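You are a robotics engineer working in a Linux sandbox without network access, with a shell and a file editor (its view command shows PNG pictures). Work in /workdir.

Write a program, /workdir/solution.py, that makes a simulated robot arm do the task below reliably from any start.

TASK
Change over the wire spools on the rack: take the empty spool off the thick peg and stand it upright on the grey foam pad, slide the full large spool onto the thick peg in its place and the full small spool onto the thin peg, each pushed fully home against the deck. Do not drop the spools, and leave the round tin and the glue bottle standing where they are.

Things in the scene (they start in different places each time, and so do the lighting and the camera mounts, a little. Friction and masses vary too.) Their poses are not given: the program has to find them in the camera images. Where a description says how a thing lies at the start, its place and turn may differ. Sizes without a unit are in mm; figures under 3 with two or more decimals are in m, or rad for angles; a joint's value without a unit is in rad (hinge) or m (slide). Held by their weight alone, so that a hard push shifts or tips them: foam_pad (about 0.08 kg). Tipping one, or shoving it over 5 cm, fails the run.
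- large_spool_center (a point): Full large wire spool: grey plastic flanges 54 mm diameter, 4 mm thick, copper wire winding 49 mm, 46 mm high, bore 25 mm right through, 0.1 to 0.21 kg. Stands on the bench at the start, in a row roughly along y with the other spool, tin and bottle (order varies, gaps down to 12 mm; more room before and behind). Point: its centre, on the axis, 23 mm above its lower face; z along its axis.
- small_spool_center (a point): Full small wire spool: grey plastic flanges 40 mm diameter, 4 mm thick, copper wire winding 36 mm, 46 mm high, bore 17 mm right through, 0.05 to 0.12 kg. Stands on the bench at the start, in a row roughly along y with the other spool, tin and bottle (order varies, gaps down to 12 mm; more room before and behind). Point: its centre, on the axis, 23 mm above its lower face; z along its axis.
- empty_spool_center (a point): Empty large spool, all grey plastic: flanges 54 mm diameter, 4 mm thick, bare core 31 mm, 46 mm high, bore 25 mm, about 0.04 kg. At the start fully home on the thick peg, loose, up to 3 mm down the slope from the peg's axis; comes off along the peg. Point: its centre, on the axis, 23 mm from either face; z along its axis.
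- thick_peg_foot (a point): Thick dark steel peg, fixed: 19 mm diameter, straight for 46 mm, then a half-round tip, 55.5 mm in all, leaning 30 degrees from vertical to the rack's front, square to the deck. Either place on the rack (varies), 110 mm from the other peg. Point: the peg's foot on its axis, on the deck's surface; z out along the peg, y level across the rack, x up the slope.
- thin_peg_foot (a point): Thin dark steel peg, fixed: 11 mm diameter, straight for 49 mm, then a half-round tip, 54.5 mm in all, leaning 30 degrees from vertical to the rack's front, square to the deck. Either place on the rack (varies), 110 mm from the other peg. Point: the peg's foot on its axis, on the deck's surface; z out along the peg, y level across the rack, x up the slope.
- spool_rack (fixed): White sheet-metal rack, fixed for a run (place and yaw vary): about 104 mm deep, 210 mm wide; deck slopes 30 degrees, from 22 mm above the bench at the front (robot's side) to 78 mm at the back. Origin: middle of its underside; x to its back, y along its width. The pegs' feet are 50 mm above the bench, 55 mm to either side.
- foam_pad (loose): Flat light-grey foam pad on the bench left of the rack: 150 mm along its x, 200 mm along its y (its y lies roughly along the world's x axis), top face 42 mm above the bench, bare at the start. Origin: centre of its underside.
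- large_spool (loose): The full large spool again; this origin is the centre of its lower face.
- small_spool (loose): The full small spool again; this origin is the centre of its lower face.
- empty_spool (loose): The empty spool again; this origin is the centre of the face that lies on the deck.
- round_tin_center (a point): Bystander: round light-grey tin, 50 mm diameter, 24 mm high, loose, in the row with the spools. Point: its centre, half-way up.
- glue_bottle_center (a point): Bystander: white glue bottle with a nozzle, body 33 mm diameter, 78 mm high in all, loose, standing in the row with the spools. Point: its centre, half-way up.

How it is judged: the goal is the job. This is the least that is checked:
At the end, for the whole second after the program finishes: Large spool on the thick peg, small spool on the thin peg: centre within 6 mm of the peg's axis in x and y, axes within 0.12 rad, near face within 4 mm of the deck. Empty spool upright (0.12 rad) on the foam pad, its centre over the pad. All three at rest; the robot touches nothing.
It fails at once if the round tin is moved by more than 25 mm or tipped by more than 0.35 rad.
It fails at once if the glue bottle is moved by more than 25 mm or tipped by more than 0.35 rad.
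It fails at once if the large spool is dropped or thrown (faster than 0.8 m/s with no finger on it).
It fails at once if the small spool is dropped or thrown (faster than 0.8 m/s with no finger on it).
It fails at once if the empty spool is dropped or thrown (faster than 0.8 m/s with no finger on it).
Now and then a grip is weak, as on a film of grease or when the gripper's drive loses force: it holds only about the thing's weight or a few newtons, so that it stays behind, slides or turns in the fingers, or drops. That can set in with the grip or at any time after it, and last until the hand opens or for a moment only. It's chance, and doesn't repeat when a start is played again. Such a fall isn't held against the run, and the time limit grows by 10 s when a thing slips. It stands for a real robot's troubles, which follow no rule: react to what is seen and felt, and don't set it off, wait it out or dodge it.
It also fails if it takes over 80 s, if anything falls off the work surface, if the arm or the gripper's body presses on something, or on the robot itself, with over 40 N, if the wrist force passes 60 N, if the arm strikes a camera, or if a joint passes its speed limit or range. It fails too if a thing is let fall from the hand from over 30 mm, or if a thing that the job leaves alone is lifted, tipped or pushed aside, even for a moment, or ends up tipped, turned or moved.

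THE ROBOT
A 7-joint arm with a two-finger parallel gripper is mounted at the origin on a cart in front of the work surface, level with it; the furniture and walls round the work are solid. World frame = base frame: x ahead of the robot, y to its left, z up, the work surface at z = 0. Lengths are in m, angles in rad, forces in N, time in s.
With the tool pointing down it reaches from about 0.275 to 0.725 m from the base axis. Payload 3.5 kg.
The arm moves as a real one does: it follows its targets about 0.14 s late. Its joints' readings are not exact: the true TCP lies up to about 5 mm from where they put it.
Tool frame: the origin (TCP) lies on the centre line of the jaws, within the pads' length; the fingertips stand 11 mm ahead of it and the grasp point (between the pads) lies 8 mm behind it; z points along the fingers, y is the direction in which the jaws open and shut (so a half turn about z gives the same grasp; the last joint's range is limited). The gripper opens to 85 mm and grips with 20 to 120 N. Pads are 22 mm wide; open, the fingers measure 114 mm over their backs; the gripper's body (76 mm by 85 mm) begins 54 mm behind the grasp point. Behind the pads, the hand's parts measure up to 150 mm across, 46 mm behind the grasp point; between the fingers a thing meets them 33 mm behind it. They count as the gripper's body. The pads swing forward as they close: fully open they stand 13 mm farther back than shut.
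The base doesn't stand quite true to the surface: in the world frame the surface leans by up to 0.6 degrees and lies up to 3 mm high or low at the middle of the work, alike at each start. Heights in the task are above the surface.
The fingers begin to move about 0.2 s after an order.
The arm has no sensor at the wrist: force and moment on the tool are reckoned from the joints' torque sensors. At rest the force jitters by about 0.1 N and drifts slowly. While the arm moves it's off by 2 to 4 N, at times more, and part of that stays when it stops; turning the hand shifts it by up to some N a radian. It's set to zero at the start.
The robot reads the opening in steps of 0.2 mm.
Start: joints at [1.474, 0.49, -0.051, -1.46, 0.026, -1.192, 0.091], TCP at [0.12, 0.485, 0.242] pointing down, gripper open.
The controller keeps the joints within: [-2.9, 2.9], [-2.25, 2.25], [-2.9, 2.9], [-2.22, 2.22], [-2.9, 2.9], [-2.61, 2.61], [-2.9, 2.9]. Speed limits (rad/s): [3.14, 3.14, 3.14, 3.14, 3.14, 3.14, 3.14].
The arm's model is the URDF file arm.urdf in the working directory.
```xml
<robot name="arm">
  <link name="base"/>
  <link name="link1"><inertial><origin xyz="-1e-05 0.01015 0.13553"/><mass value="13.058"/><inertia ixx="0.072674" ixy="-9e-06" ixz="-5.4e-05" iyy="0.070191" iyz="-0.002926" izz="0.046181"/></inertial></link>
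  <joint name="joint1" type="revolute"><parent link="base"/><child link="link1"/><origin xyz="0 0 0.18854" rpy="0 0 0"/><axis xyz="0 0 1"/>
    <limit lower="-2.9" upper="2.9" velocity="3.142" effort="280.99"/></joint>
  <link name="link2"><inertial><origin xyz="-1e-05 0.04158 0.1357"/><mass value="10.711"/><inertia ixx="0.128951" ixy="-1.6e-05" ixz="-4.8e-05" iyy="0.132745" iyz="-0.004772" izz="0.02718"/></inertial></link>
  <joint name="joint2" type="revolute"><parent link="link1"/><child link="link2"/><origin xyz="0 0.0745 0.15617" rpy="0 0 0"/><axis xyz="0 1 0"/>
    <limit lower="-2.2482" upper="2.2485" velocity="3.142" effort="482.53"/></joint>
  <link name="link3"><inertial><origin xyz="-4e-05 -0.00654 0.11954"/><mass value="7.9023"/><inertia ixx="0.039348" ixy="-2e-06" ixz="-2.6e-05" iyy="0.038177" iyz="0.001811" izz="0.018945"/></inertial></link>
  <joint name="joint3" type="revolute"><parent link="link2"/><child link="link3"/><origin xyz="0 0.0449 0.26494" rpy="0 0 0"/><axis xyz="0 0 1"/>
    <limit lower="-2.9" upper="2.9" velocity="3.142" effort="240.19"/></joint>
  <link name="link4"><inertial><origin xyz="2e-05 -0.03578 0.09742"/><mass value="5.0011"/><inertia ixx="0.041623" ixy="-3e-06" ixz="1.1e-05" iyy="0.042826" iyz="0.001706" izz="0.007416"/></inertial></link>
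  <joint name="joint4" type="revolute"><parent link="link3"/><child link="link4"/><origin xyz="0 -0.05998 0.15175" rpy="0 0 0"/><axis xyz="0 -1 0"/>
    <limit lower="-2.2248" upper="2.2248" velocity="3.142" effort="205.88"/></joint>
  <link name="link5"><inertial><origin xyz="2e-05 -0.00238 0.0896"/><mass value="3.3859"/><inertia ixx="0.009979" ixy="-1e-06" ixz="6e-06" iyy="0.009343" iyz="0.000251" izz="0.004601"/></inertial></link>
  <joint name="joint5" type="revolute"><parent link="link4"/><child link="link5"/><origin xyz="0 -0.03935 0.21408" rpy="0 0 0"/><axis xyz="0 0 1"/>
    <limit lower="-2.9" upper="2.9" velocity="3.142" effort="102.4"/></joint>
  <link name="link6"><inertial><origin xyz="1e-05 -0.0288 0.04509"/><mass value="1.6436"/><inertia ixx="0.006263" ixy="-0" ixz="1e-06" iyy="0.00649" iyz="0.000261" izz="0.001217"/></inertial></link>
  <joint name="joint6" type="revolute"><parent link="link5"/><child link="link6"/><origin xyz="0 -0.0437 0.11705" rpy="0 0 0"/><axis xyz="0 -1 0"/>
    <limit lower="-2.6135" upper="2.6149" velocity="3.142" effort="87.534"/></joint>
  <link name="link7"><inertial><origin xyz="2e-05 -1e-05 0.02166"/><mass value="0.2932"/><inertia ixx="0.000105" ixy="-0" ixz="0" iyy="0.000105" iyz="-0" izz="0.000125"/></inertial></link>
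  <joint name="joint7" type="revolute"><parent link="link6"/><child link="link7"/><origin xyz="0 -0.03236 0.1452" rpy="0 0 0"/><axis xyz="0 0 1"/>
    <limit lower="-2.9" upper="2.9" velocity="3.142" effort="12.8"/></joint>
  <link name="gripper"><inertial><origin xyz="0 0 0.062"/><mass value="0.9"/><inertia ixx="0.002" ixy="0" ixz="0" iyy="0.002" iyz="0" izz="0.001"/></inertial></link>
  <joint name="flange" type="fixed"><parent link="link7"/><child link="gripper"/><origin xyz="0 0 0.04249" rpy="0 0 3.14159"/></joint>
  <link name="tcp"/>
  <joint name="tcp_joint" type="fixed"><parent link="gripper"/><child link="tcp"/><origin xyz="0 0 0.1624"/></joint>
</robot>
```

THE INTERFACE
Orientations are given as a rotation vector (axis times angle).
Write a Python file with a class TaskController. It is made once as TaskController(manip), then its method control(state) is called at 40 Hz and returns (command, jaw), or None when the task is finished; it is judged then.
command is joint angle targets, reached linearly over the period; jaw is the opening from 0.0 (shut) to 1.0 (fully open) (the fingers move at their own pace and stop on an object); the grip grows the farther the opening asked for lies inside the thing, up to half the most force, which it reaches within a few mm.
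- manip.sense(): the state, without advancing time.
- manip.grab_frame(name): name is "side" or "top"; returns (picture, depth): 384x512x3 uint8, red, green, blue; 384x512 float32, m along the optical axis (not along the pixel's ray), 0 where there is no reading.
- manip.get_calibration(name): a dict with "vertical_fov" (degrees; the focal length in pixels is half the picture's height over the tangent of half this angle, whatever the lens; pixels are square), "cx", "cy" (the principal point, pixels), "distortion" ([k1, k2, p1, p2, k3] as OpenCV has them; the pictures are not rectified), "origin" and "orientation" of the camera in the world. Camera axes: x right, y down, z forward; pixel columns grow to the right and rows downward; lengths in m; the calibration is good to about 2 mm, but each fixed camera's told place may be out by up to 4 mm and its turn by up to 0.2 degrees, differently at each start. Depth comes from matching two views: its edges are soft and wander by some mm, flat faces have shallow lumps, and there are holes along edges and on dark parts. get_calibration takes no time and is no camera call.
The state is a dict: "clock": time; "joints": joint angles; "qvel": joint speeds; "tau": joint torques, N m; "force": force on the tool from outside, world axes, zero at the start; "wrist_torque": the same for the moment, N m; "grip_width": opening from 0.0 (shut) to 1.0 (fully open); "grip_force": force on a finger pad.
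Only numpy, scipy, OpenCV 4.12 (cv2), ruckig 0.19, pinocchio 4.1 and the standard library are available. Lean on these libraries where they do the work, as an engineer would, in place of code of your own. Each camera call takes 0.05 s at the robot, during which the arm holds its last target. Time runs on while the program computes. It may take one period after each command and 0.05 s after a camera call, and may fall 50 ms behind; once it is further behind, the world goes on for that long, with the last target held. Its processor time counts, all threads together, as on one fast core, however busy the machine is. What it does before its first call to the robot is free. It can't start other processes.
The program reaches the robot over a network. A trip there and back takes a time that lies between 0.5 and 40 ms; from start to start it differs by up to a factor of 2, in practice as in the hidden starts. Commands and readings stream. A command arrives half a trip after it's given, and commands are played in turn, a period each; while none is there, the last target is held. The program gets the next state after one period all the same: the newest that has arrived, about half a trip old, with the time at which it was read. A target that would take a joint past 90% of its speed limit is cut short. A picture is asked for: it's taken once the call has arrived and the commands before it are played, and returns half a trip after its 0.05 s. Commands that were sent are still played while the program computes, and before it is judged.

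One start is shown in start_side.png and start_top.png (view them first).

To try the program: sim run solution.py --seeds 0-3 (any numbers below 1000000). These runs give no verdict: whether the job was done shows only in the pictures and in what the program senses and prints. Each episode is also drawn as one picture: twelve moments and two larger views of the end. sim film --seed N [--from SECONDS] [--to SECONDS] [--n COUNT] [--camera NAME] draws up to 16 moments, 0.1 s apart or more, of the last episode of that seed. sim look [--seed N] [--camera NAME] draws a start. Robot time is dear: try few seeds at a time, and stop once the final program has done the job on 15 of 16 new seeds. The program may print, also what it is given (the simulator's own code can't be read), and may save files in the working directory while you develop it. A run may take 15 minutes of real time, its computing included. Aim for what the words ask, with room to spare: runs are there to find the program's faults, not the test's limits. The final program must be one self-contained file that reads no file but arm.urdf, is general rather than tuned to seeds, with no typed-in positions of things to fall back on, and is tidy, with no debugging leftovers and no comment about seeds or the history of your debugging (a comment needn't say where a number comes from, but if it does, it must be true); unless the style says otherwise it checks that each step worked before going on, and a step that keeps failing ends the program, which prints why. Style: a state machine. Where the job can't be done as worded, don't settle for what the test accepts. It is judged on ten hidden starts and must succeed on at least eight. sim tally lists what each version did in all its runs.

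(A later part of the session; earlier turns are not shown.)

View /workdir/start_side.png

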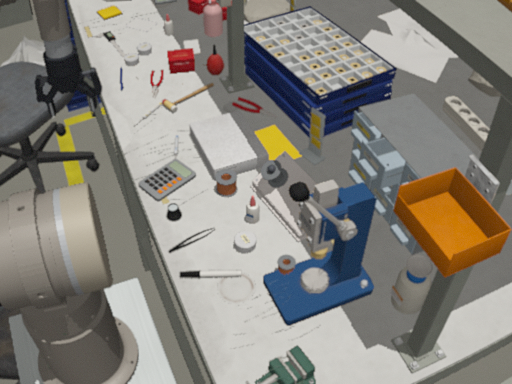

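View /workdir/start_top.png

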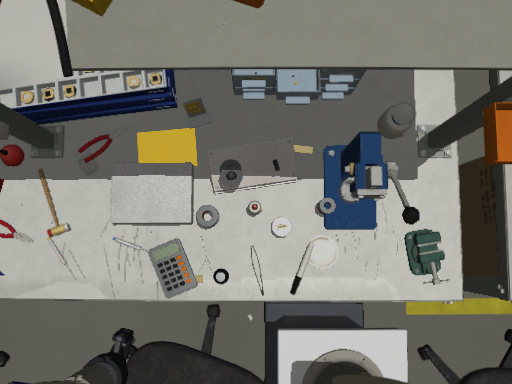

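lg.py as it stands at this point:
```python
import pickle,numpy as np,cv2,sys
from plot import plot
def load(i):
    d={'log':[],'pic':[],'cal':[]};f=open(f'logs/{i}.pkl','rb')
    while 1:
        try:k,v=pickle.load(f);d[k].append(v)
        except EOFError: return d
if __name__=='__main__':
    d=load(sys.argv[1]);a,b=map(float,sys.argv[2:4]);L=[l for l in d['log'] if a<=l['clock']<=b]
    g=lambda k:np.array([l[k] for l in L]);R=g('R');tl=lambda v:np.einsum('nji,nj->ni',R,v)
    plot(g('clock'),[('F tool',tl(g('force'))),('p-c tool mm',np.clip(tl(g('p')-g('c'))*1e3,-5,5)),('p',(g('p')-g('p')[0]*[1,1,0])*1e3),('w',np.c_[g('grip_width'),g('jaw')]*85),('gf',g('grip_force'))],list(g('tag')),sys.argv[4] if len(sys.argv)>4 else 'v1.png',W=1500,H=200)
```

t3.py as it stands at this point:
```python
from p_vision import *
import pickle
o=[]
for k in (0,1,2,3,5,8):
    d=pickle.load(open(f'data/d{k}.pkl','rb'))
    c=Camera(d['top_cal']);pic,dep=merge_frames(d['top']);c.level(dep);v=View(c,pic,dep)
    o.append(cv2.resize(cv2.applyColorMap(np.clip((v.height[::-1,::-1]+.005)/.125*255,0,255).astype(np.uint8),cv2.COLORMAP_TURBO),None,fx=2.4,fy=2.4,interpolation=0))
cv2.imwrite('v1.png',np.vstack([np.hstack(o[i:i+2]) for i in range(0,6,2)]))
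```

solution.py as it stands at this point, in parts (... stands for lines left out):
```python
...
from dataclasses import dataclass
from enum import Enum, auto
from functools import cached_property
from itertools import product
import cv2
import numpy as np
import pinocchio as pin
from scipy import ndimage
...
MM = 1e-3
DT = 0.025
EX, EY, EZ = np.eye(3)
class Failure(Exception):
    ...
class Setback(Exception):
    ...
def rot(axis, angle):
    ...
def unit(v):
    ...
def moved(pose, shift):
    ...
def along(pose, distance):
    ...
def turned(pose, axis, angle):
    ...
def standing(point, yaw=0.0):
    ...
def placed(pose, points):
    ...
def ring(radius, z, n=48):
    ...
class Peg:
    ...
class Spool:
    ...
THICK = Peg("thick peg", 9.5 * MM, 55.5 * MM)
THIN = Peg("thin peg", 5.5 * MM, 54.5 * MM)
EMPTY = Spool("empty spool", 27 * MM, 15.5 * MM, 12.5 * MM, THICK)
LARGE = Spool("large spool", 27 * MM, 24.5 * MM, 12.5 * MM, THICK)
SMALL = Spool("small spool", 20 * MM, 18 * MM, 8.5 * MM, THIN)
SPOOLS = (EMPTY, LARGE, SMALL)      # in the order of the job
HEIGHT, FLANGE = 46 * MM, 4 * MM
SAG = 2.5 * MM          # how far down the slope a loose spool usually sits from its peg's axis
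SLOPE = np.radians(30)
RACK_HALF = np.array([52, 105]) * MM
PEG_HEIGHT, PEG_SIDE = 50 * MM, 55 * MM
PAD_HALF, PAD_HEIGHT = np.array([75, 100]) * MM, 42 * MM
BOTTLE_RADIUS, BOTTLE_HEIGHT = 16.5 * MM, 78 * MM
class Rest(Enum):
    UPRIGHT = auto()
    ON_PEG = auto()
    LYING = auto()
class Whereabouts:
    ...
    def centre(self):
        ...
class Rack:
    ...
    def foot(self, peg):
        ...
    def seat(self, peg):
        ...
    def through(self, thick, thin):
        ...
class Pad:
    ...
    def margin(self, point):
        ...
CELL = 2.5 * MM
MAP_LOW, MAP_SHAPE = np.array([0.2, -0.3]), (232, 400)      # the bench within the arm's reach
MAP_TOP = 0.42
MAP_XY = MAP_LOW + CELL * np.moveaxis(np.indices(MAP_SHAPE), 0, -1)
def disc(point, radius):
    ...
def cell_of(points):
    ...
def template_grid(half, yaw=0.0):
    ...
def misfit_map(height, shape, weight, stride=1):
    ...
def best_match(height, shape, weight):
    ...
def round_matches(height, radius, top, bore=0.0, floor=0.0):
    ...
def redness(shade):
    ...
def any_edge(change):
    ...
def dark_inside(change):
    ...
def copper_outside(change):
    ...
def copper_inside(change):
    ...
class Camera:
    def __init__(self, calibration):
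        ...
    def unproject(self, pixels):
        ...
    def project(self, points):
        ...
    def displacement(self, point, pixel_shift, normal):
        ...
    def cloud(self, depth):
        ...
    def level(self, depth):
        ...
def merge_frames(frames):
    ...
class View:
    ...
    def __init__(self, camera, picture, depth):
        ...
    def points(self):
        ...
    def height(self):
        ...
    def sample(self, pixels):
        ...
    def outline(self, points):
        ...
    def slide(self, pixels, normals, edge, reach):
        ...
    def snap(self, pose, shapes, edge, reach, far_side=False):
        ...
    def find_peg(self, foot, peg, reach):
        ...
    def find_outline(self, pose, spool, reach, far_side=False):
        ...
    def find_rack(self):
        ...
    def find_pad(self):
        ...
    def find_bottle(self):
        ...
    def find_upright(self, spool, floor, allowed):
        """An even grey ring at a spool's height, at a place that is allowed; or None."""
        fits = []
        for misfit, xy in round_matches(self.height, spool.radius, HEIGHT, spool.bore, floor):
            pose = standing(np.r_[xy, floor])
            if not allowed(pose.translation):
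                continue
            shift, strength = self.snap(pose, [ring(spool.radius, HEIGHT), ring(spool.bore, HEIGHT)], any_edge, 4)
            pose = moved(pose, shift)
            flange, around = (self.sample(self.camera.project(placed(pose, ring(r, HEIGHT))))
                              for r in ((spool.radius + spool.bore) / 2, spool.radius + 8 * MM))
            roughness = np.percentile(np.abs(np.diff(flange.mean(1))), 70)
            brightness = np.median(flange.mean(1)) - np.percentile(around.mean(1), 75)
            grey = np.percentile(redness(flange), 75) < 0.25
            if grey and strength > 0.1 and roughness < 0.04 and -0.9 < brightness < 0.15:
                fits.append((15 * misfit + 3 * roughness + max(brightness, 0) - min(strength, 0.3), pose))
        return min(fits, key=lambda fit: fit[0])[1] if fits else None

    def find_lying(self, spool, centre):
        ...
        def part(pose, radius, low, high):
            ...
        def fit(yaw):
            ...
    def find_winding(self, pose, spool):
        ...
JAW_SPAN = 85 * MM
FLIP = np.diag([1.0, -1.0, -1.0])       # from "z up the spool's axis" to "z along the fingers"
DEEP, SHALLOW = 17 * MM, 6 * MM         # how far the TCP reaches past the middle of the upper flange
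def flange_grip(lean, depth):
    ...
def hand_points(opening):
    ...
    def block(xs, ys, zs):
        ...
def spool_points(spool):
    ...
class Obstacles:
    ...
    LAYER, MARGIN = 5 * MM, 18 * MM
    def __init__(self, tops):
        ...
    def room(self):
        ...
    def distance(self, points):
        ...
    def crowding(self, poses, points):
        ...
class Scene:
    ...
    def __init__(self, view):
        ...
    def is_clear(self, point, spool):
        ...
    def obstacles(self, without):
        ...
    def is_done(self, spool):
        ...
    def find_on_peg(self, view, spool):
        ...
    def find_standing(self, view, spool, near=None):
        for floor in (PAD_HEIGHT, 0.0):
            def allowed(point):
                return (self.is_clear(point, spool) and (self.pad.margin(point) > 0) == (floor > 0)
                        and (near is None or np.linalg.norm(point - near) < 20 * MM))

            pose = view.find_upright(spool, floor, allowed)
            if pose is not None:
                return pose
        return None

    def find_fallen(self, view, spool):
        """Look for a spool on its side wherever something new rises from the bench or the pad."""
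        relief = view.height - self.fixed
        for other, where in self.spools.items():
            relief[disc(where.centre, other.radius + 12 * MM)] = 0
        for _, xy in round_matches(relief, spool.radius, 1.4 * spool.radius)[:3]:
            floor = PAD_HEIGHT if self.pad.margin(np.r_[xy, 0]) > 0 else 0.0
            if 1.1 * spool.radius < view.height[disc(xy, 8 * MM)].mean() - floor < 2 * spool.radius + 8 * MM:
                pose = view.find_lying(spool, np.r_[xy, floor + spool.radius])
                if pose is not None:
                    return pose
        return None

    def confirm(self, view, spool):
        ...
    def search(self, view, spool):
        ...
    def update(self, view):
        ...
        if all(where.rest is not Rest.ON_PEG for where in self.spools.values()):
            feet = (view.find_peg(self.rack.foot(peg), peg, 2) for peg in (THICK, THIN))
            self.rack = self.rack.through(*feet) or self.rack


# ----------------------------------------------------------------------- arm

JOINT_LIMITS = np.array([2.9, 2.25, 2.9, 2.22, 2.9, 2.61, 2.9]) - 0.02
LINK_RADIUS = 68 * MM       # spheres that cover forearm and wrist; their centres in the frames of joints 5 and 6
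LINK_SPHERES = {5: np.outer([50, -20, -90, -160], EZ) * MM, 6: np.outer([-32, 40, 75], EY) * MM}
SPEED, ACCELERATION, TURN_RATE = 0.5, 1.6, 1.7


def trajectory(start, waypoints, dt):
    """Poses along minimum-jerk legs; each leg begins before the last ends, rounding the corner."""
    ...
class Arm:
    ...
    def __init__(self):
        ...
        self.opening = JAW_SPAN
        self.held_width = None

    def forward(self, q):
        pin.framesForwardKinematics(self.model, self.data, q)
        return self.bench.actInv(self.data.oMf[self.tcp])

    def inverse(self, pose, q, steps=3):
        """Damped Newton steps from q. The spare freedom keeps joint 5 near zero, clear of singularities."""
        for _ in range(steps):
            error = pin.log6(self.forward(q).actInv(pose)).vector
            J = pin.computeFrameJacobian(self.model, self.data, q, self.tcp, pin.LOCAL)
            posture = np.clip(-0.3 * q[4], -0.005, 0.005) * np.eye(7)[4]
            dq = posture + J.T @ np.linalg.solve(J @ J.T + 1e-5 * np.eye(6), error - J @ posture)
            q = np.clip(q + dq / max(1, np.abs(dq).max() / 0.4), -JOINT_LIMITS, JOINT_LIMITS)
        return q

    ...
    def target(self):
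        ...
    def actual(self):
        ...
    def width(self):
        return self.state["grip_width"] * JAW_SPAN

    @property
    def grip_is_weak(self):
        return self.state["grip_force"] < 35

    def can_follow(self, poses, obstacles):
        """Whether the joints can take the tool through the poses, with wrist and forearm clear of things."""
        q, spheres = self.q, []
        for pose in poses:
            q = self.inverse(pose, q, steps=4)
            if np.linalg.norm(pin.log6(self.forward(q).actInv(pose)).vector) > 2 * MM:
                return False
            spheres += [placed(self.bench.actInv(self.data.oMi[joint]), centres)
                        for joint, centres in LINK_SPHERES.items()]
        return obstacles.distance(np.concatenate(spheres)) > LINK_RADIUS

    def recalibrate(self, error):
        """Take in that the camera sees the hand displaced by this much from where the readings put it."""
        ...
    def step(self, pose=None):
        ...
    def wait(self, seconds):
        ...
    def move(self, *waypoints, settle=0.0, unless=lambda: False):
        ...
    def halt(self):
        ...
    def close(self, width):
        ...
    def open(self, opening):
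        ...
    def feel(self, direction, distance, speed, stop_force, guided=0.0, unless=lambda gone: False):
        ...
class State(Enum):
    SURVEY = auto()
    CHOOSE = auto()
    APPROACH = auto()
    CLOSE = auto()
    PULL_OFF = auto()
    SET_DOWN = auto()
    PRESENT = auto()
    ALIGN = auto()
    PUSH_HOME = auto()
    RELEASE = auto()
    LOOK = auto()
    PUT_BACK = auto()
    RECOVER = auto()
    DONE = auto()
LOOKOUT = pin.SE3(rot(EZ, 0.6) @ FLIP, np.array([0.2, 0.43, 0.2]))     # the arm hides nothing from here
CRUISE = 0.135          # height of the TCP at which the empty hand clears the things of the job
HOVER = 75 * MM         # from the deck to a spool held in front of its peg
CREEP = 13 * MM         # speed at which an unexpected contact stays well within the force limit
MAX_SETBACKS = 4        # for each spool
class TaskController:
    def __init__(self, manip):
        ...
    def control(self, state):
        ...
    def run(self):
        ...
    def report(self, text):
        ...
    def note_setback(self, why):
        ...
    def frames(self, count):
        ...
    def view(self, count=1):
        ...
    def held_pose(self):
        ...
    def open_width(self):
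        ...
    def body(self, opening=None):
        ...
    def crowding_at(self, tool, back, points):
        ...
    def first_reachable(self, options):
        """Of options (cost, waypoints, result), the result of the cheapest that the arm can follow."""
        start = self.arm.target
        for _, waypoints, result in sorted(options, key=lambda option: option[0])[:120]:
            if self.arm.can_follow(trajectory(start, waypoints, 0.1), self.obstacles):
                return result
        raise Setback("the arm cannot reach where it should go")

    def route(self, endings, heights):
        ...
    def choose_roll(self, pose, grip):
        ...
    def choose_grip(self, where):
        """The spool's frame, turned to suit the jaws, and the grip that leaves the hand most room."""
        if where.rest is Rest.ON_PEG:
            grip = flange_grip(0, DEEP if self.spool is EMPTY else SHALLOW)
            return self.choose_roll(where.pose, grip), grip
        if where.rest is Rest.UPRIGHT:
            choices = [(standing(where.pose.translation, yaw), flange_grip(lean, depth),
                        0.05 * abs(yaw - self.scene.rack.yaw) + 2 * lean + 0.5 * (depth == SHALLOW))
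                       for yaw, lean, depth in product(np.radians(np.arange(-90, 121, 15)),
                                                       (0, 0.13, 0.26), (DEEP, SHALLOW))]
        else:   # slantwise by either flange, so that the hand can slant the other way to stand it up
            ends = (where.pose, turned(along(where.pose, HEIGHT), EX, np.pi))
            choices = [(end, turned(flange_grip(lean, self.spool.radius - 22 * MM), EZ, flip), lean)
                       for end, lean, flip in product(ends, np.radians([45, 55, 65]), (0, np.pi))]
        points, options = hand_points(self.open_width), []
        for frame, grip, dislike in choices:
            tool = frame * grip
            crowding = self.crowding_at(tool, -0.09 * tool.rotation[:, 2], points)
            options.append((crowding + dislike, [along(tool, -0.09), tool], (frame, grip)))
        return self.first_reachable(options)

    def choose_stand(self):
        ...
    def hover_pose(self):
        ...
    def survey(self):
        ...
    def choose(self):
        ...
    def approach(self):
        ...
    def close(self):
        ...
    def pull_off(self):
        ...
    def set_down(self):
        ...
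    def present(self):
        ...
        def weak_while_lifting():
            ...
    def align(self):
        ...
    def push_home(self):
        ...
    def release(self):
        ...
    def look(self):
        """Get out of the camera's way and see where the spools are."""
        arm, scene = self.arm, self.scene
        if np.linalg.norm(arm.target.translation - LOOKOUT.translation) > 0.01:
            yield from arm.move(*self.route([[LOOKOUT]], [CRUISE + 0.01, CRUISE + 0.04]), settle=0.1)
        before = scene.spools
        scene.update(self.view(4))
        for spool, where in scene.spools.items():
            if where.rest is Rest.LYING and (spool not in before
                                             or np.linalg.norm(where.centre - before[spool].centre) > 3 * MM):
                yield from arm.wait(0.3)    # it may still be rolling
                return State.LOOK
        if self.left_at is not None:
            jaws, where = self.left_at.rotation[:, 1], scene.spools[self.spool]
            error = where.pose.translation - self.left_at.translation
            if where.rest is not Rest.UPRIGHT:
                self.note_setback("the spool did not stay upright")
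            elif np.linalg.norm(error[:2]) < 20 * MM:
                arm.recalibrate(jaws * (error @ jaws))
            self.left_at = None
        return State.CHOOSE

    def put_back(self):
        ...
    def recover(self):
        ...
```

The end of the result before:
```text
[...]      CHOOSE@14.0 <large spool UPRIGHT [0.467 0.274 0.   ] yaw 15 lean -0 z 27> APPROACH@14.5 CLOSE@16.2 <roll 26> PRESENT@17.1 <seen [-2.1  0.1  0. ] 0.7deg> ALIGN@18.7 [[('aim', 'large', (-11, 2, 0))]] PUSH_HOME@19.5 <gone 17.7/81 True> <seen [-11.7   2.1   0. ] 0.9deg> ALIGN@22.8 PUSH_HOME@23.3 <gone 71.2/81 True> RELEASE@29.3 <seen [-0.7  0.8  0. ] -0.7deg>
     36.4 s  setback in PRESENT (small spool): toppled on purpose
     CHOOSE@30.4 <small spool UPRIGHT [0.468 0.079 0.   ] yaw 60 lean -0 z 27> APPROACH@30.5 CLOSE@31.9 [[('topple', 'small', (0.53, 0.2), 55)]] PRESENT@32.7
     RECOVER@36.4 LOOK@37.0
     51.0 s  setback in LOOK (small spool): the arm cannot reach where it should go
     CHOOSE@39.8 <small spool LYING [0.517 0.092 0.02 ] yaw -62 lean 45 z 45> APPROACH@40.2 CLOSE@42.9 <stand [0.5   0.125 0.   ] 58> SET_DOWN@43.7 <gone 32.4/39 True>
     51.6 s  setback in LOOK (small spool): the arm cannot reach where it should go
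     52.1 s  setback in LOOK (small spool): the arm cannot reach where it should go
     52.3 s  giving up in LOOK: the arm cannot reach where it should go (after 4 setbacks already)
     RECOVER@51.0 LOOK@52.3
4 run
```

```bash
cd /workdir; cat > t12.py <<'E'
from solution import *
from lg import load
np.set_printoptions(precision=2,suppress=True)
o=[]
for i,k in (('d651_2',1),('94be_3',1),('9eb2_2',1),('935c_2',1)):
    d=load(i);p=[p for p in d['pic'] if p['state']=='LOOK'][k]
    o.append(cv2.resize((255*(np.float32(p['pic'])[...,::-1]/255)**.6).astype(np.uint8)[100:320,120:390],None,fx=3.5,fy=3.5,interpolation=cv2.INTER_CUBIC))
    l=d['log'][-1];print(i,l['joints'],l['p'],l['R'][:,2],np.abs([l['joints'] for l in d['log']]).max(0))
    if i=='d651_2': print([l['joints'] for l in d['log'] if 25<l['clock']<29.3][::12])
cv2.imwrite('v1.png',np.vstack([np.hstack(o[:2]),np.hstack(o[2:])]))
E
python3 t12.py
```

View /workdir/v1.png

```text
d651_2 [ 1.26  0.45 -0.01 -1.65  0.01 -1.03  0.65] [0.2  0.43 0.2 ] [ 0. -0. -1.] [1.98 1.39 1.32 2.16 1.22 1.39 2.54]
[array([ 1.58,  0.7 , -0.56, -1.43,  0.4 , -1.11,  0.35]), array([ 1.58,  0.7 , -0.56, -1.43,  0.4 , -1.11,  0.35]), array([ 1.58,  0.7 , -0.56, -1.43,  0.4 , -1.11,  0.35]), array([ 1.58,  0.7 , -0.56, -1.43,  0.4 , -1.11,  0.35])]
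94be_3 [ 0.36  1.06 -0.18 -1.19 -0.07 -1.03 -1.01] [0.58 0.03 0.04] [-0.06 -0.25 -0.97] [1.63 1.29 0.63 2.   0.96 1.33 1.05]
9eb2_2 [ 0.25  1.63 -1.71  0.48  1.41 -2.19 -0.33] [0.54 0.19 0.15] [-0.37 -0.6  -0.71] [1.66 1.76 1.71 2.   1.41 2.25 2.02]
935c_2 [ 1.26  0.45 -0.01 -1.66  0.01 -1.02  0.65] [0.2  0.43 0.2 ] [ 0. -0. -1.] [2.18 1.79 0.97 2.08 0.54 1.59 1.7 ]
```

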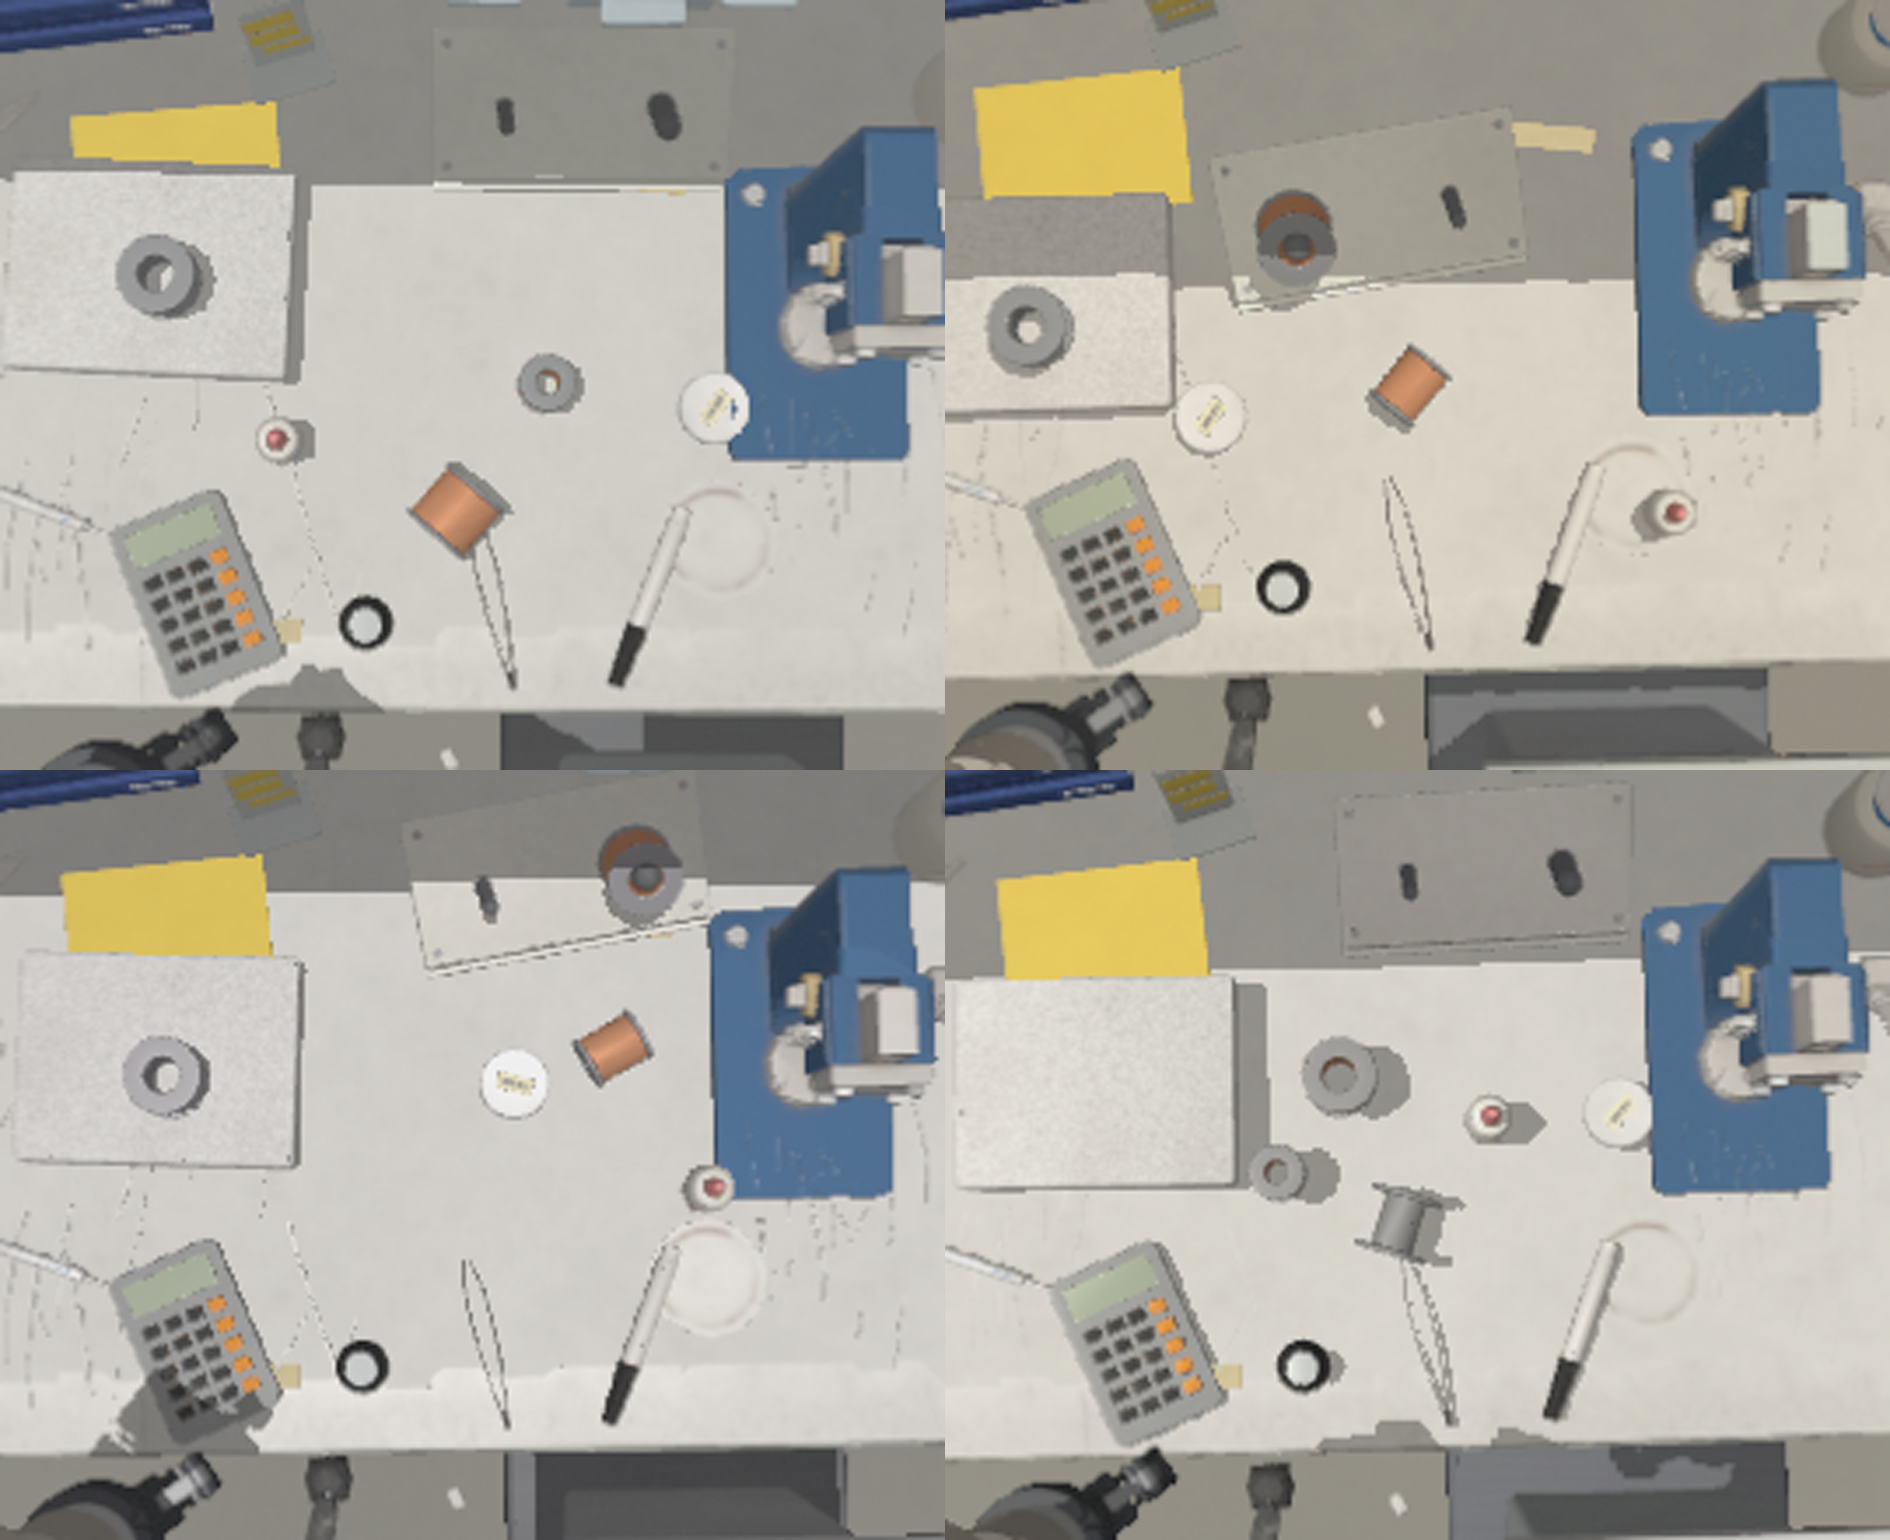

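```bash
cd /workdir; python3 - <<'E'
s=open('solution.py').read()
def rep(a,b):
    global s
    assert s.count(a)==1,(s.count(a),a)
    s=s.replace(a,b)
rep("grey = np.percentile(redness(flange), 75) < 0.25","grey = np.percentile(np.ptp(flange, axis=1), 75) < 0.35")
rep('''JOINT_LIMITS = np.array([2.9, 2.25, 2.9, 2.22, 2.9, 2.61, 2.9]) - 0.02
''','''LOWEST = -np.array([2.87, 2.2, 2.87, 2.2, 2.87, 2.55, 2.87])
HIGHEST = np.array([2.87, 2.2, 2.87, -0.3, 2.87, 2.55, 2.87])       # the elbow never straightens
JOINT_SPEED = 2.4
''')
rep('''    def inverse(self, pose, q, steps=3):
        """Damped Newton steps from q. The spare freedom keeps joint 5 near zero, clear of singularities."""
        for _ in range(steps):''','''    def inverse(self, pose, q, dt=DT):
        """Joints for the pose, dt after q. The spare freedom draws joint 5 to zero, clear of singularities."""
        for step in range(4):''')
rep("posture = np.clip(-0.3 * q[4], -0.005, 0.005) * np.eye(7)[4]","posture = np.clip(-8 * q[4], -0.6, 0.6) * dt * np.eye(7)[4] * (step == 0)")
rep("-JOINT_LIMITS, JOINT_LIMITS)","LOWEST, HIGHEST)")
rep('''    def can_follow(self, poses, obstacles):
        """Whether the joints can take the tool through the poses, with wrist and forearm clear of things."""
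        q, spheres = self.q, []
        for pose in poses:
            q = self.inverse(pose, q, steps=4)
            if np.linalg.norm(pin.log6(self.forward(q).actInv(pose)).vector) > 2 * MM:
                return False
''','''    def can_follow(self, waypoints, obstacles):
        """Whether the joints can take the tool along the waypoints, with wrist and forearm clear of things."""
        q, spheres, dt = self.q, [], 3 * DT
        for pose in trajectory(self.target, waypoints, dt):
            last, q = q, self.inverse(pose, q, dt)
            error = pin.log6(self.forward(q).actInv(pose)).vector
            if np.linalg.norm(error) > 2 * MM or np.abs(q - last).max() > 2 * JOINT_SPEED * dt:
                return False
''')
rep('''        start = self.arm.target
        for _, waypoints, result in sorted(options, key=lambda option: option[0])[:120]:
            if self.arm.can_follow(trajectory(start, waypoints, 0.1), self.obstacles):''','''        for _, waypoints, result in sorted(options, key=lambda option: option[0]):
            if self.arm.can_follow(waypoints, self.obstacles):''')
rep('''        if pose is not None:
            q = self.inverse(pose, self.q)
            self.q = self.q + (q - self.q) / max(1, np.abs(q - self.q).max() / (2.4 * DT))
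        yield
''','''        """One period on the way to the pose, or more if a joint would go too fast."""
        goal = self.q if pose is None else self.inverse(pose, self.q)
        periods = 1 + int(np.abs(goal - self.q).max() / (JOINT_SPEED * DT))
        for self.q in np.linspace(self.q, goal, periods + 1)[1:]:
            yield
''')
rep('''            yield from arm.move(*self.route([[LOOKOUT]], [CRUISE + 0.01, CRUISE + 0.04]), settle=0.1)
''','''            heights = [CRUISE + 0.01, CRUISE + 0.04]
            try:
                route = self.route([[LOOKOUT]], heights)
            except Setback:     # the hand has to turn the long way round
                route = self.route([[turned(LOOKOUT, EZ, turn), LOOKOUT] for turn in (-2, 2)], heights)
            yield from arm.move(*route, settle=0.1)
''')
rep("np.radians([45, 55, 65])","np.radians([45, 55, 65, 75])")
open('solution.py','w').write(s)
E
cat > t13.py <<'E'
import solution
from solution import *
import pickle,time
np.set_printoptions(precision=2,suppress=True)
rng=np.random.default_rng(0)
def drive(c,g):
    n=0
    for _ in g: c.arm.state['joints']=c.arm.q; n+=1
    return n*DT
for k in range(24):
    d=pickle.load(open(f'data/d{k}.pkl','rb'))
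    class M:
        i=0
        def get_calibration(s,n): return d['top_cal']
        def grab_frame(s,n): s.i+=1;return d['top'][s.i%len(d['top'])]
    c=TaskController(M());c.control(d['st']);arm=c.arm
    c.scene.spools[EMPTY]=Whereabouts(Rest.UPRIGHT,c.scene.pad.pose);drive(c,arm.move(LOOKOUT));q0=arm.q;orig=dict(c.scene.spools)
    for sp in SPOOLS:
        c.scene.spools=dict(orig);c.spool=sp;c.obstacles=c.scene.obstacles(sp);arm.q=q0;arm.held_width=None
        free=(c.obstacles.room>.045)&(MAP_XY[...,0]>.36)&(MAP_XY[...,0]<.58)&(MAP_XY[...,1]>.07)&(MAP_XY[...,1]<.4)
        xy=rng.choice(MAP_XY[free]);yaw=rng.uniform(0,np.pi)
        c.scene.spools[sp]=Whereabouts(Rest.LYING,along(pin.SE3(rot(EZ,yaw)@rot(EY,-np.pi/2),np.r_[xy,sp.radius]),-.023))
        s=f'{k} {sp.name[:5]} {xy} {np.degrees(yaw):.0f}';t=time.process_time()
        try:
            s+=f' app {drive(c,c.approach()):.1f} lean {np.degrees(np.arccos(-c.grip.rotation[2,2])):.0f} cr {c.crowding_at(arm.target,-.09*arm.target.rotation[:,2],hand_points(c.open_width)):.1f}'
            arm.held_width=.04;arm.state['grip_width']=.5;arm.opening=2*sp.radius-.01
            st=c.choose_stand();tool=st*c.grip;s+=f' stand {st.translation} cr {c.crowding_at(tool,.08*EZ,hand_points(c.open_width)):.1f}'
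            r=c.route([[moved(tool,.09*EZ),moved(tool,.03*EZ)]],[.1,CRUISE,CRUISE+.03]);s+=f' rc {c.obstacles.crowding(trajectory(arm.target,r,.06),c.body()):.1f}'
            s+=f' {drive(c,arm.move(*r,tool)):.1f} err {np.linalg.norm(arm.target.translation-tool.translation)*1e3:.1f} {arm.q}'
            arm.held_width=None;drive(c,arm.move(along(arm.target,-.045)))
            s+=f' look {drive(c,arm.move(*c.route([[LOOKOUT]],[.145,.175]))):.1f}'
        except Setback as e: s+=' FAIL'
        print(s,f'cpu {time.process_time()-t:.1f}')
E
python3 t13.py
```

```text
0 empty [0.38 0.28] 49 app 1.7 lean 65 cr 1.0 stand [0.45 0.47 0.04] cr 0.0 rc 0.1 2.8 err 0.0 [-0.22  1.09  0.93 -1.55  0.51 -0.79 -1.93] look 2.5 cpu 0.3
0 large [0.42 0.13] 7 app 3.4 lean 65 cr 0.0 stand [0.43 0.12 0.  ] cr 0.0 rc 0.0 2.8 err 0.0 [ 1.86  1.96 -0.81 -2.06  0.34  0.13 -1.2 ] look 3.1 cpu 0.4
0 small [0.37 0.23] 146 app 2.1 lean 45 cr 0.0 stand [0.38 0.25 0.  ] cr 0.0 rc 0.0 2.7 err 0.0 [ 0.01  0.97  0.44 -1.4   0.27 -1.33  0.81] FAIL cpu 0.5
1 empty [0.36 0.19] 164 app 1.5 lean 75 cr 0.0 stand [0.48 0.43 0.04] cr 0.0 rc 0.0 3.9 err 0.0 [ 1.32  1.71 -0.38 -0.55 -0.7  -1.64 -0.86] FAIL cpu 0.5
1 large [0.47 0.26] 131 app 2.1 lean 65 cr 0.0 stand [0.5  0.23 0.  ] cr 0.0 rc 0.0 3.9 err 0.0 [ 1.05  1.64 -0.45 -0.7  -0.33 -1.62 -0.75] look 2.1 cpu 0.5
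1 small [0.4  0.24] 98 app 2.9 lean 45 cr 0.0 stand [0.4  0.28 0.  ] cr 0.0 rc 0.0 2.9 err 0.0 [-0.1   0.79  0.16 -2.14  1.75 -0.63  0.27] FAIL cpu 0.6
2 empty [0.4  0.29] 147 app 2.6 lean 75 cr 0.0 stand [0.52 0.44 0.04] cr 0.0 rc 0.0 2.7 err 0.0 [ 1.71  2.07 -1.25 -1.46 -0.03 -0.14 -1.  ] look 3.2 cpu 0.3
2 large [0.55 0.18] 0 app 1.9 lean 65 cr 0.1 stand [0.55 0.12 0.  ] cr 0.0 rc 0.0 3.5 err 0.0 [ 1.17  1.57 -0.64 -1.37 -0.44 -0.85 -0.74] look 2.4 cpu 0.4
2 small [0.4  0.21] 6 app 3.4 lean 65 cr 0.0 stand [0.43 0.2  0.  ] cr 0.0 rc 0.0 2.8 err 0.0 [ 1.89  1.86 -0.86 -1.93  0.02 -0.12 -0.94] look 2.9 cpu 0.6
3 empty [0.4  0.23] 131 app 2.3 lean 45 cr 1.3 stand [0.49 0.43 0.04] cr 0.0 rc 0.0 2.6 err 0.0 [ 0.19  1.1   0.55 -0.91  0.29 -1.4   1.28] look 2.0 cpu 0.4
3 large [0.47 0.26] 155 app 1.9 lean 45 cr 0.1 stand [0.45 0.28 0.  ] cr 0.0 rc 0.0 2.6 err 0.0 [-0.07  0.98  0.47 -1.37  0.38 -1.17  1.01] look 2.2 cpu 0.5
3 small [0.37 0.33] 97 FAIL cpu 0.1
4 empty [0.36 0.26] 76 FAIL cpu 0.1
4 large [0.44 0.26] 5 app 3.4 lean 65 cr 0.0 stand [0.45 0.28 0.  ] cr 0.0 rc 0.0 2.9 err 0.0 [ 1.84  1.93 -0.82 -1.99  0.62  0.5  -1.73] FAIL cpu 0.4
4 small [0.36 0.21] 121 app 2.5 lean 45 cr 0.0 stand [0.38 0.25 0.  ] cr 0.0 rc 0.0 2.8 err 0.0 [ 0.24  1.11  0.47 -1.07 -0.   -1.69  0.6 ] look 1.4 cpu 0.4
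5 empty [0.42 0.24] 116 app 2.5 lean 75 cr 0.1 stand [0.47 0.39 0.04] cr 0.0 rc 0.0 3.4 err 0.0 [ 1.75  2.15 -0.98 -1.92  0.64  0.89 -1.68] look 3.6 cpu 0.2
5 large [0.41 0.22] 69 app 3.3 lean 55 cr 0.0 stand [0.4  0.23 0.  ] cr 0.0 rc 0.0 3.9 err 0.0 [ 0.6   1.5   0.26 -0.39 -0.24 -2.21  0.02] look 1.6 cpu 0.8
5 small [0.5  0.18] 179 app 1.8 lean 65 cr 0.0 stand [0.48 0.18 0.  ] cr 0.0 rc 0.0 3.1 err 0.0 [ 0.93  1.54 -0.21 -0.78 -0.46 -1.74 -0.6 ] look 2.0 cpu 0.4
6 empty [0.39 0.29] 123 app 2.4 lean 45 cr 0.1 stand [0.5  0.4  0.04] cr 0.0 rc 0.0 2.6 err 0.0 [ 0.13  0.84  0.35 -1.51  0.79 -0.75  1.27] look 2.6 cpu 0.3
6 large [0.5  0.16] 117 app 2.3 lean 75 cr 7.2 stand [0.38 0.28 0.  ] cr 0.0 rc 1.1 2.6 err 0.0 [ 1.41  1.57 -0.33 -1.1  -0.48 -1.54 -0.52] look 2.4 cpu 0.3
6 small [0.4  0.28] 70 app 3.2 lean 75 cr 0.2 FAIL cpu 2.4
7 empty [0.38 0.16] 24 app 3.8 lean 55 cr 0.2 stand [0.48 0.39 0.04] cr 0.0 rc 0.0 2.8 err 0.0 [ 1.48  1.35 -0.67 -1.98  0.24  0.71 -2.29] look 3.5 cpu 0.3
7 large [0.5  0.13] 95 app 2.8 lean 75 cr 5.4 FAIL cpu 1.0
7 small [0.44 0.16] 56 app 3.5 lean 65 cr 0.0 stand [0.4  0.12 0.  ] cr 0.0 rc 0.0 2.6 err 0.0 [ 0.73  1.6  -0.26 -0.61 -0.1  -2.01  2.76] look 3.5 cpu 0.4
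8 empty [0.44 0.22] 160 app 3.2 lean 65 cr 0.0 stand [0.49 0.43 0.04] cr 0.0 rc 0.0 2.8 err 0.0 [ 1.09  1.16 -0.25 -2.07  0.17  1.16 -2.87] FAIL cpu 0.3
8 large [0.46 0.19] 168 app 3.0 lean 75 cr 0.1 stand [0.38 0.23 0.  ] cr 7.0 rc 1.9 3.1 err 0.0 [ 1.01  1.86 -0.54 -0.33 -0.02 -2.15 -0.56] look 2.0 cpu 1.1
8 small [0.49 0.21] 103 app 2.4 lean 75 cr 0.0 stand [0.48 0.15 0.  ] cr 0.0 rc 0.0 2.6 err 0.0 [ 1.46  1.61 -0.59 -1.68 -0.68 -0.78 -0.36] look 2.6 cpu 0.3
9 empty [0.46 0.21] 58 app 1.8 lean 75 cr 0.6 stand [0.53 0.4  0.04] cr 0.0 rc 0.1 3.1 err 0.0 [ 1.37  1.53 -0.42 -1.15 -0.91 -1.16 -0.64] look 2.8 cpu 0.2
9 large [0.48 0.11] 61 app 3.4 lean 75 cr 1.4 FAIL cpu 1.4
9 small [0.4  0.16] 70 FAIL cpu 0.1
10 empty [0.37 0.29] 41 app 1.4 lean 75 cr 0.0 stand [0.48 0.46 0.04] cr 0.0 rc 0.0 3.5 err 0.0 [ 1.62  1.62 -0.67 -1.28 -0.76 -0.87 -0.63] look 2.9 cpu 0.4
10 large [0.45 0.24] 112 app 2.5 lean 65 cr 0.8 stand [0.43 0.18 0.  ] cr 0.0 rc 0.0 2.6 err 0.0 [ 1.37  1.56 -0.62 -1.31 -0.18 -1.13  2.4 ] look 2.6 cpu 0.4
10 small [0.36 0.28] 150 app 2.0 lean 45 cr 0.0 stand [0.38 0.23 0.  ] cr 0.0 rc 0.0 2.6 err 0.0 [ 0.21  1.1   0.44 -1.12  0.01 -1.67  0.56] look 1.4 cpu 0.3
11 empty [0.37 0.24] 142 app 2.0 lean 55 cr 3.3 stand [0.47 0.44 0.04] cr 0.0 rc 0.0 4.3 err 0.0 [ 1.44  1.46 -0.58 -0.97 -0.33 -1.15 -1.01] look 2.5 cpu 0.3
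11 large [0.46 0.22] 158 app 3.2 lean 65 cr 0.1 stand [0.5  0.18 0.  ] cr 0.0 rc 0.0 2.7 err 0.0 [ 1.67  1.97 -0.96 -1.9   0.03  0.11 -1.02] look 2.9 cpu 0.3
11 small [0.38 0.22] 11 app 3.5 lean 65 cr 0.1 stand [0.4  0.23 0.  ] cr 0.0 rc 0.0 2.8 err 0.0 [ 1.99  1.85 -0.85 -1.96  0.02 -0.11 -0.93] look 3.0 cpu 0.4
12 empty [0.49 0.23] 27 app 1.7 lean 75 cr 1.2 stand [0.49 0.46 0.04] cr 0.0 rc 0.5 3.5 err 0.0 [ 1.45  1.65 -0.52 -0.84 -0.68 -1.32 -0.81] look 2.7 cpu 0.3
12 large [0.39 0.13] 81 app 2.4 lean 75 cr 1.0 stand [0.38 0.15 0.  ] cr 0.0 rc 0.0 2.6 err 0.0 [ 1.29  1.43 -0.25 -1.51 -0.57 -1.32 -0.32] look 2.4 cpu 0.3
12 small [0.51 0.27] 42 app 3.8 lean 55 cr 0.3 stand [0.48 0.2  0.  ] cr 0.0 rc 0.0 3.2 err 0.0 [ 1.47  1.56 -0.81 -1.51 -0.   -0.65  2.06] look 2.2 cpu 0.4
13 empty [0.45 0.11] 9 app 1.9 lean 75 cr 0.0 stand [0.47 0.49 0.04] cr 0.0 rc 0.0 3.9 err 0.0 [ 1.61  1.68 -0.72 -1.09 -0.61 -0.98 -0.77] look 2.9 cpu 0.4
13 large [0.44 0.15] 36 app 2.0 lean 55 cr 0.1 stand [0.45 0.15 0.  ] cr 0.0 rc 0.0 2.8 err 0.0 [ 1.65  1.69 -0.83 -1.98  0.36  0.1   1.63] look 1.9 cpu 0.4
13 small [0.4  0.15] 16 app 3.6 lean 75 cr 0.2 FAIL cpu 1.6
14 empty [0.51 0.19] 54 app 2.2 lean 65 cr 0.0 stand [0.49 0.46 0.04] cr 0.0 rc 0.0 3.1 err 0.0 [ 1.37  1.49 -0.32 -0.88 -0.74 -1.34 -0.84] look 2.6 cpu 0.4
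14 large [0.49 0.12] 121 app 2.2 lean 55 cr 0.6 stand [0.53 0.18 0.  ] cr 0.0 rc 0.0 3.5 err 0.0 [ 0.91  1.1  -0.2  -2.13  0.65  0.9   0.24] FAIL cpu 0.6
14 small [0.52 0.12] 170 app 2.0 lean 75 cr 0.0 stand [0.5  0.12 0.  ] cr 0.6 rc 0.0 3.9 err 0.0 [ 1.55  1.83 -0.81 -1.77 -0.55 -0.42 -0.41] look 2.7 cpu 0.5
15 empty [0.37 0.16] 66 app 3.4 lean 65 cr 0.0 stand [0.5  0.44 0.04] cr 0.0 rc 0.0 3.1 err 0.0 [ 1.58  1.72 -0.96 -1.1  -0.12 -0.79  2.02] look 1.9 cpu 0.5
15 large [0.4  0.23] 113 app 2.5 lean 65 cr 0.0 stand [0.38 0.2  0.  ] cr 0.9 rc 0.0 3.9 err 0.0 [ 0.99  1.41 -0.07 -1.01 -0.4  -1.76 -0.36] look 1.9 cpu 0.8
15 small [0.36 0.22] 167 FAIL cpu 0.1
16 empty [0.38 0.33] 172 app 1.7 lean 45 cr 0.0 stand [0.49 0.45 0.04] cr 0.0 rc 0.0 3.9 err 0.0 [ 1.33  1.34 -0.43 -0.97 -0.37 -1.12 -1.09] look 2.4 cpu 0.4
16 large [0.44 0.25] 90 FAIL cpu 0.1
16 small [0.36 0.3 ] 112 app 2.6 lean 45 cr 0.0 stand [0.38 0.33 0.  ] cr 0.0 rc 0.0 2.6 err 0.0 [ 0.05  0.84  0.3  -1.72  0.77 -0.87  0.87] look 2.4 cpu 0.5
17 empty [0.49 0.27] 179 app 1.5 lean 55 cr 2.8 stand [0.52 0.41 0.04] cr 0.0 rc 0.0 3.9 err 0.0 [ 1.41  1.45 -0.66 -1.14 -0.37 -0.86 -1.07] look 2.6 cpu 0.4
17 large [0.51 0.17] 83 app 3.0 lean 75 cr 0.1 FAIL cpu 2.4
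17 small [0.53 0.19] 136 app 2.2 lean 45 cr 0.0 stand [0.5 0.2 0. ] cr 0.0 rc 0.0 3.9 err 0.0 [ 1.09  1.35 -0.51 -1.16 -0.16 -1.13 -0.91] look 1.9 cpu 0.6
18 empty [0.37 0.2 ] 95 app 2.9 lean 45 cr 0.1 stand [0.48 0.37 0.04] cr 0.0 rc 0.0 2.6 err 0.0 [ 0.07  1.    0.51 -1.15  0.37 -1.26  1.21] look 2.1 cpu 0.4
18 large [0.41 0.11] 141 app 2.1 lean 45 cr 0.1 stand [0.38 0.15 0.  ] cr 0.0 rc 0.0 2.6 err 0.0 [ 0.03  1.04  0.43 -1.3   0.01 -1.55  0.54] look 1.7 cpu 0.4
18 small [0.36 0.2 ] 132 app 2.3 lean 45 cr 0.0 stand [0.38 0.2  0.  ] cr 0.0 rc 0.0 2.6 err 0.0 [ 0.03  1.02  0.45 -1.29  0.11 -1.5   0.67] look 1.6 cpu 0.4
19 empty [0.4  0.25] 128 app 2.2 lean 55 cr 0.1 stand [0.48 0.45 0.04] cr 0.0 rc 0.0 3.1 err 0.0 [ 1.3   1.16 -0.47 -1.97  0.11  0.8   0.53] look 1.7 cpu 0.3
19 large [0.54 0.25] 21 app 1.8 lean 65 cr 0.1 stand [0.53 0.2  0.  ] cr 0.0 rc 0.0 3.1 err 0.0 [ 1.09  1.53 -0.4  -1.02 -0.5  -1.34 -0.7 ] look 2.2 cpu 0.5
19 small [0.53 0.24] 131 app 2.3 lean 45 cr 0.0 stand [0.5  0.28 0.  ] cr 0.0 rc 0.0 2.6 err 0.0 [-0.03  1.11  0.48 -1.04  0.28 -1.42  1.03] FAIL cpu 0.6
20 empty [0.52 0.17] 174 app 3.2 lean 75 cr 18.7 FAIL cpu 0.7
20 large [0.43 0.2 ] 3 app 1.7 lean 75 cr 4.8 stand [0.38 0.18 0.  ] cr 0.0 rc 0.0 3.9 err 0.0 [ 2.02  1.85 -0.7  -2.   -0.46 -0.34 -0.32] look 2.9 cpu 0.5
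20 small [0.37 0.18] 177 app 3.2 lean 75 cr 0.0 stand [0.4  0.18 0.  ] cr 0.0 rc 0.0 3.1 err 0.0 [ 1.1   1.78 -0.63 -0.68 -0.05 -1.83 -0.67] look 2.1 cpu 0.7
21 empty [0.55 0.28] 172 app 1.7 lean 75 cr 0.3 stand [0.47 0.46 0.04] cr 0.0 rc 0.7 3.9 err 0.0 [ 1.45  1.78 -0.72 -0.65 -0.41 -1.41 -0.92] FAIL cpu 0.5
21 large [0.41 0.16] 175 app 3.4 lean 65 cr 0.1 stand [0.43 0.12 0.  ] cr 0.0 rc 0.3 2.8 err 0.0 [ 1.77  1.84 -0.82 -1.95  0.02 -0.17 -0.91] look 2.7 cpu 0.6
21 small [0.47 0.09] 160 app 2.0 lean 75 cr 3.1 stand [0.38 0.23 0.  ] cr 0.0 rc 0.3 3.9 err 0.0 [ 1.59  1.51 -0.42 -1.53 -0.54 -1.14 -0.41] look 2.6 cpu 0.6
22 empty [0.39 0.27] 86 app 2.1 lean 65 cr 0.0 stand [0.48 0.46 0.04] cr 0.0 rc 0.0 3.1 err 0.0 [ 1.76  1.77 -1.04 -1.57 -0.4  -0.15 -0.87] look 3.1 cpu 0.4
22 large [0.43 0.12] 42 FAIL cpu 0.1
22 small [0.46 0.29] 166 app 1.8 lean 45 cr 0.0 stand [0.43 0.3  0.  ] cr 0.0 rc 0.0 2.6 err 0.0 [-0.    1.    0.5  -1.31  0.3  -1.27  0.98] look 2.0 cpu 0.4
23 empty [0.5  0.23] 48 app 3.7 lean 75 cr 1.3 FAIL cpu 0.4
23 large [0.44 0.1 ] 80 app 3.1 lean 75 cr 0.0 FAIL cpu 1.8
23 small [0.39 0.34] 168 app 1.8 lean 45 cr 0.0 stand [0.38 0.35 0.  ] cr 0.0 rc 0.0 2.6 err 0.0 [ 0.26  1.13  0.57 -1.02  0.08 -1.61  0.87] FAIL cpu 0.3
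```

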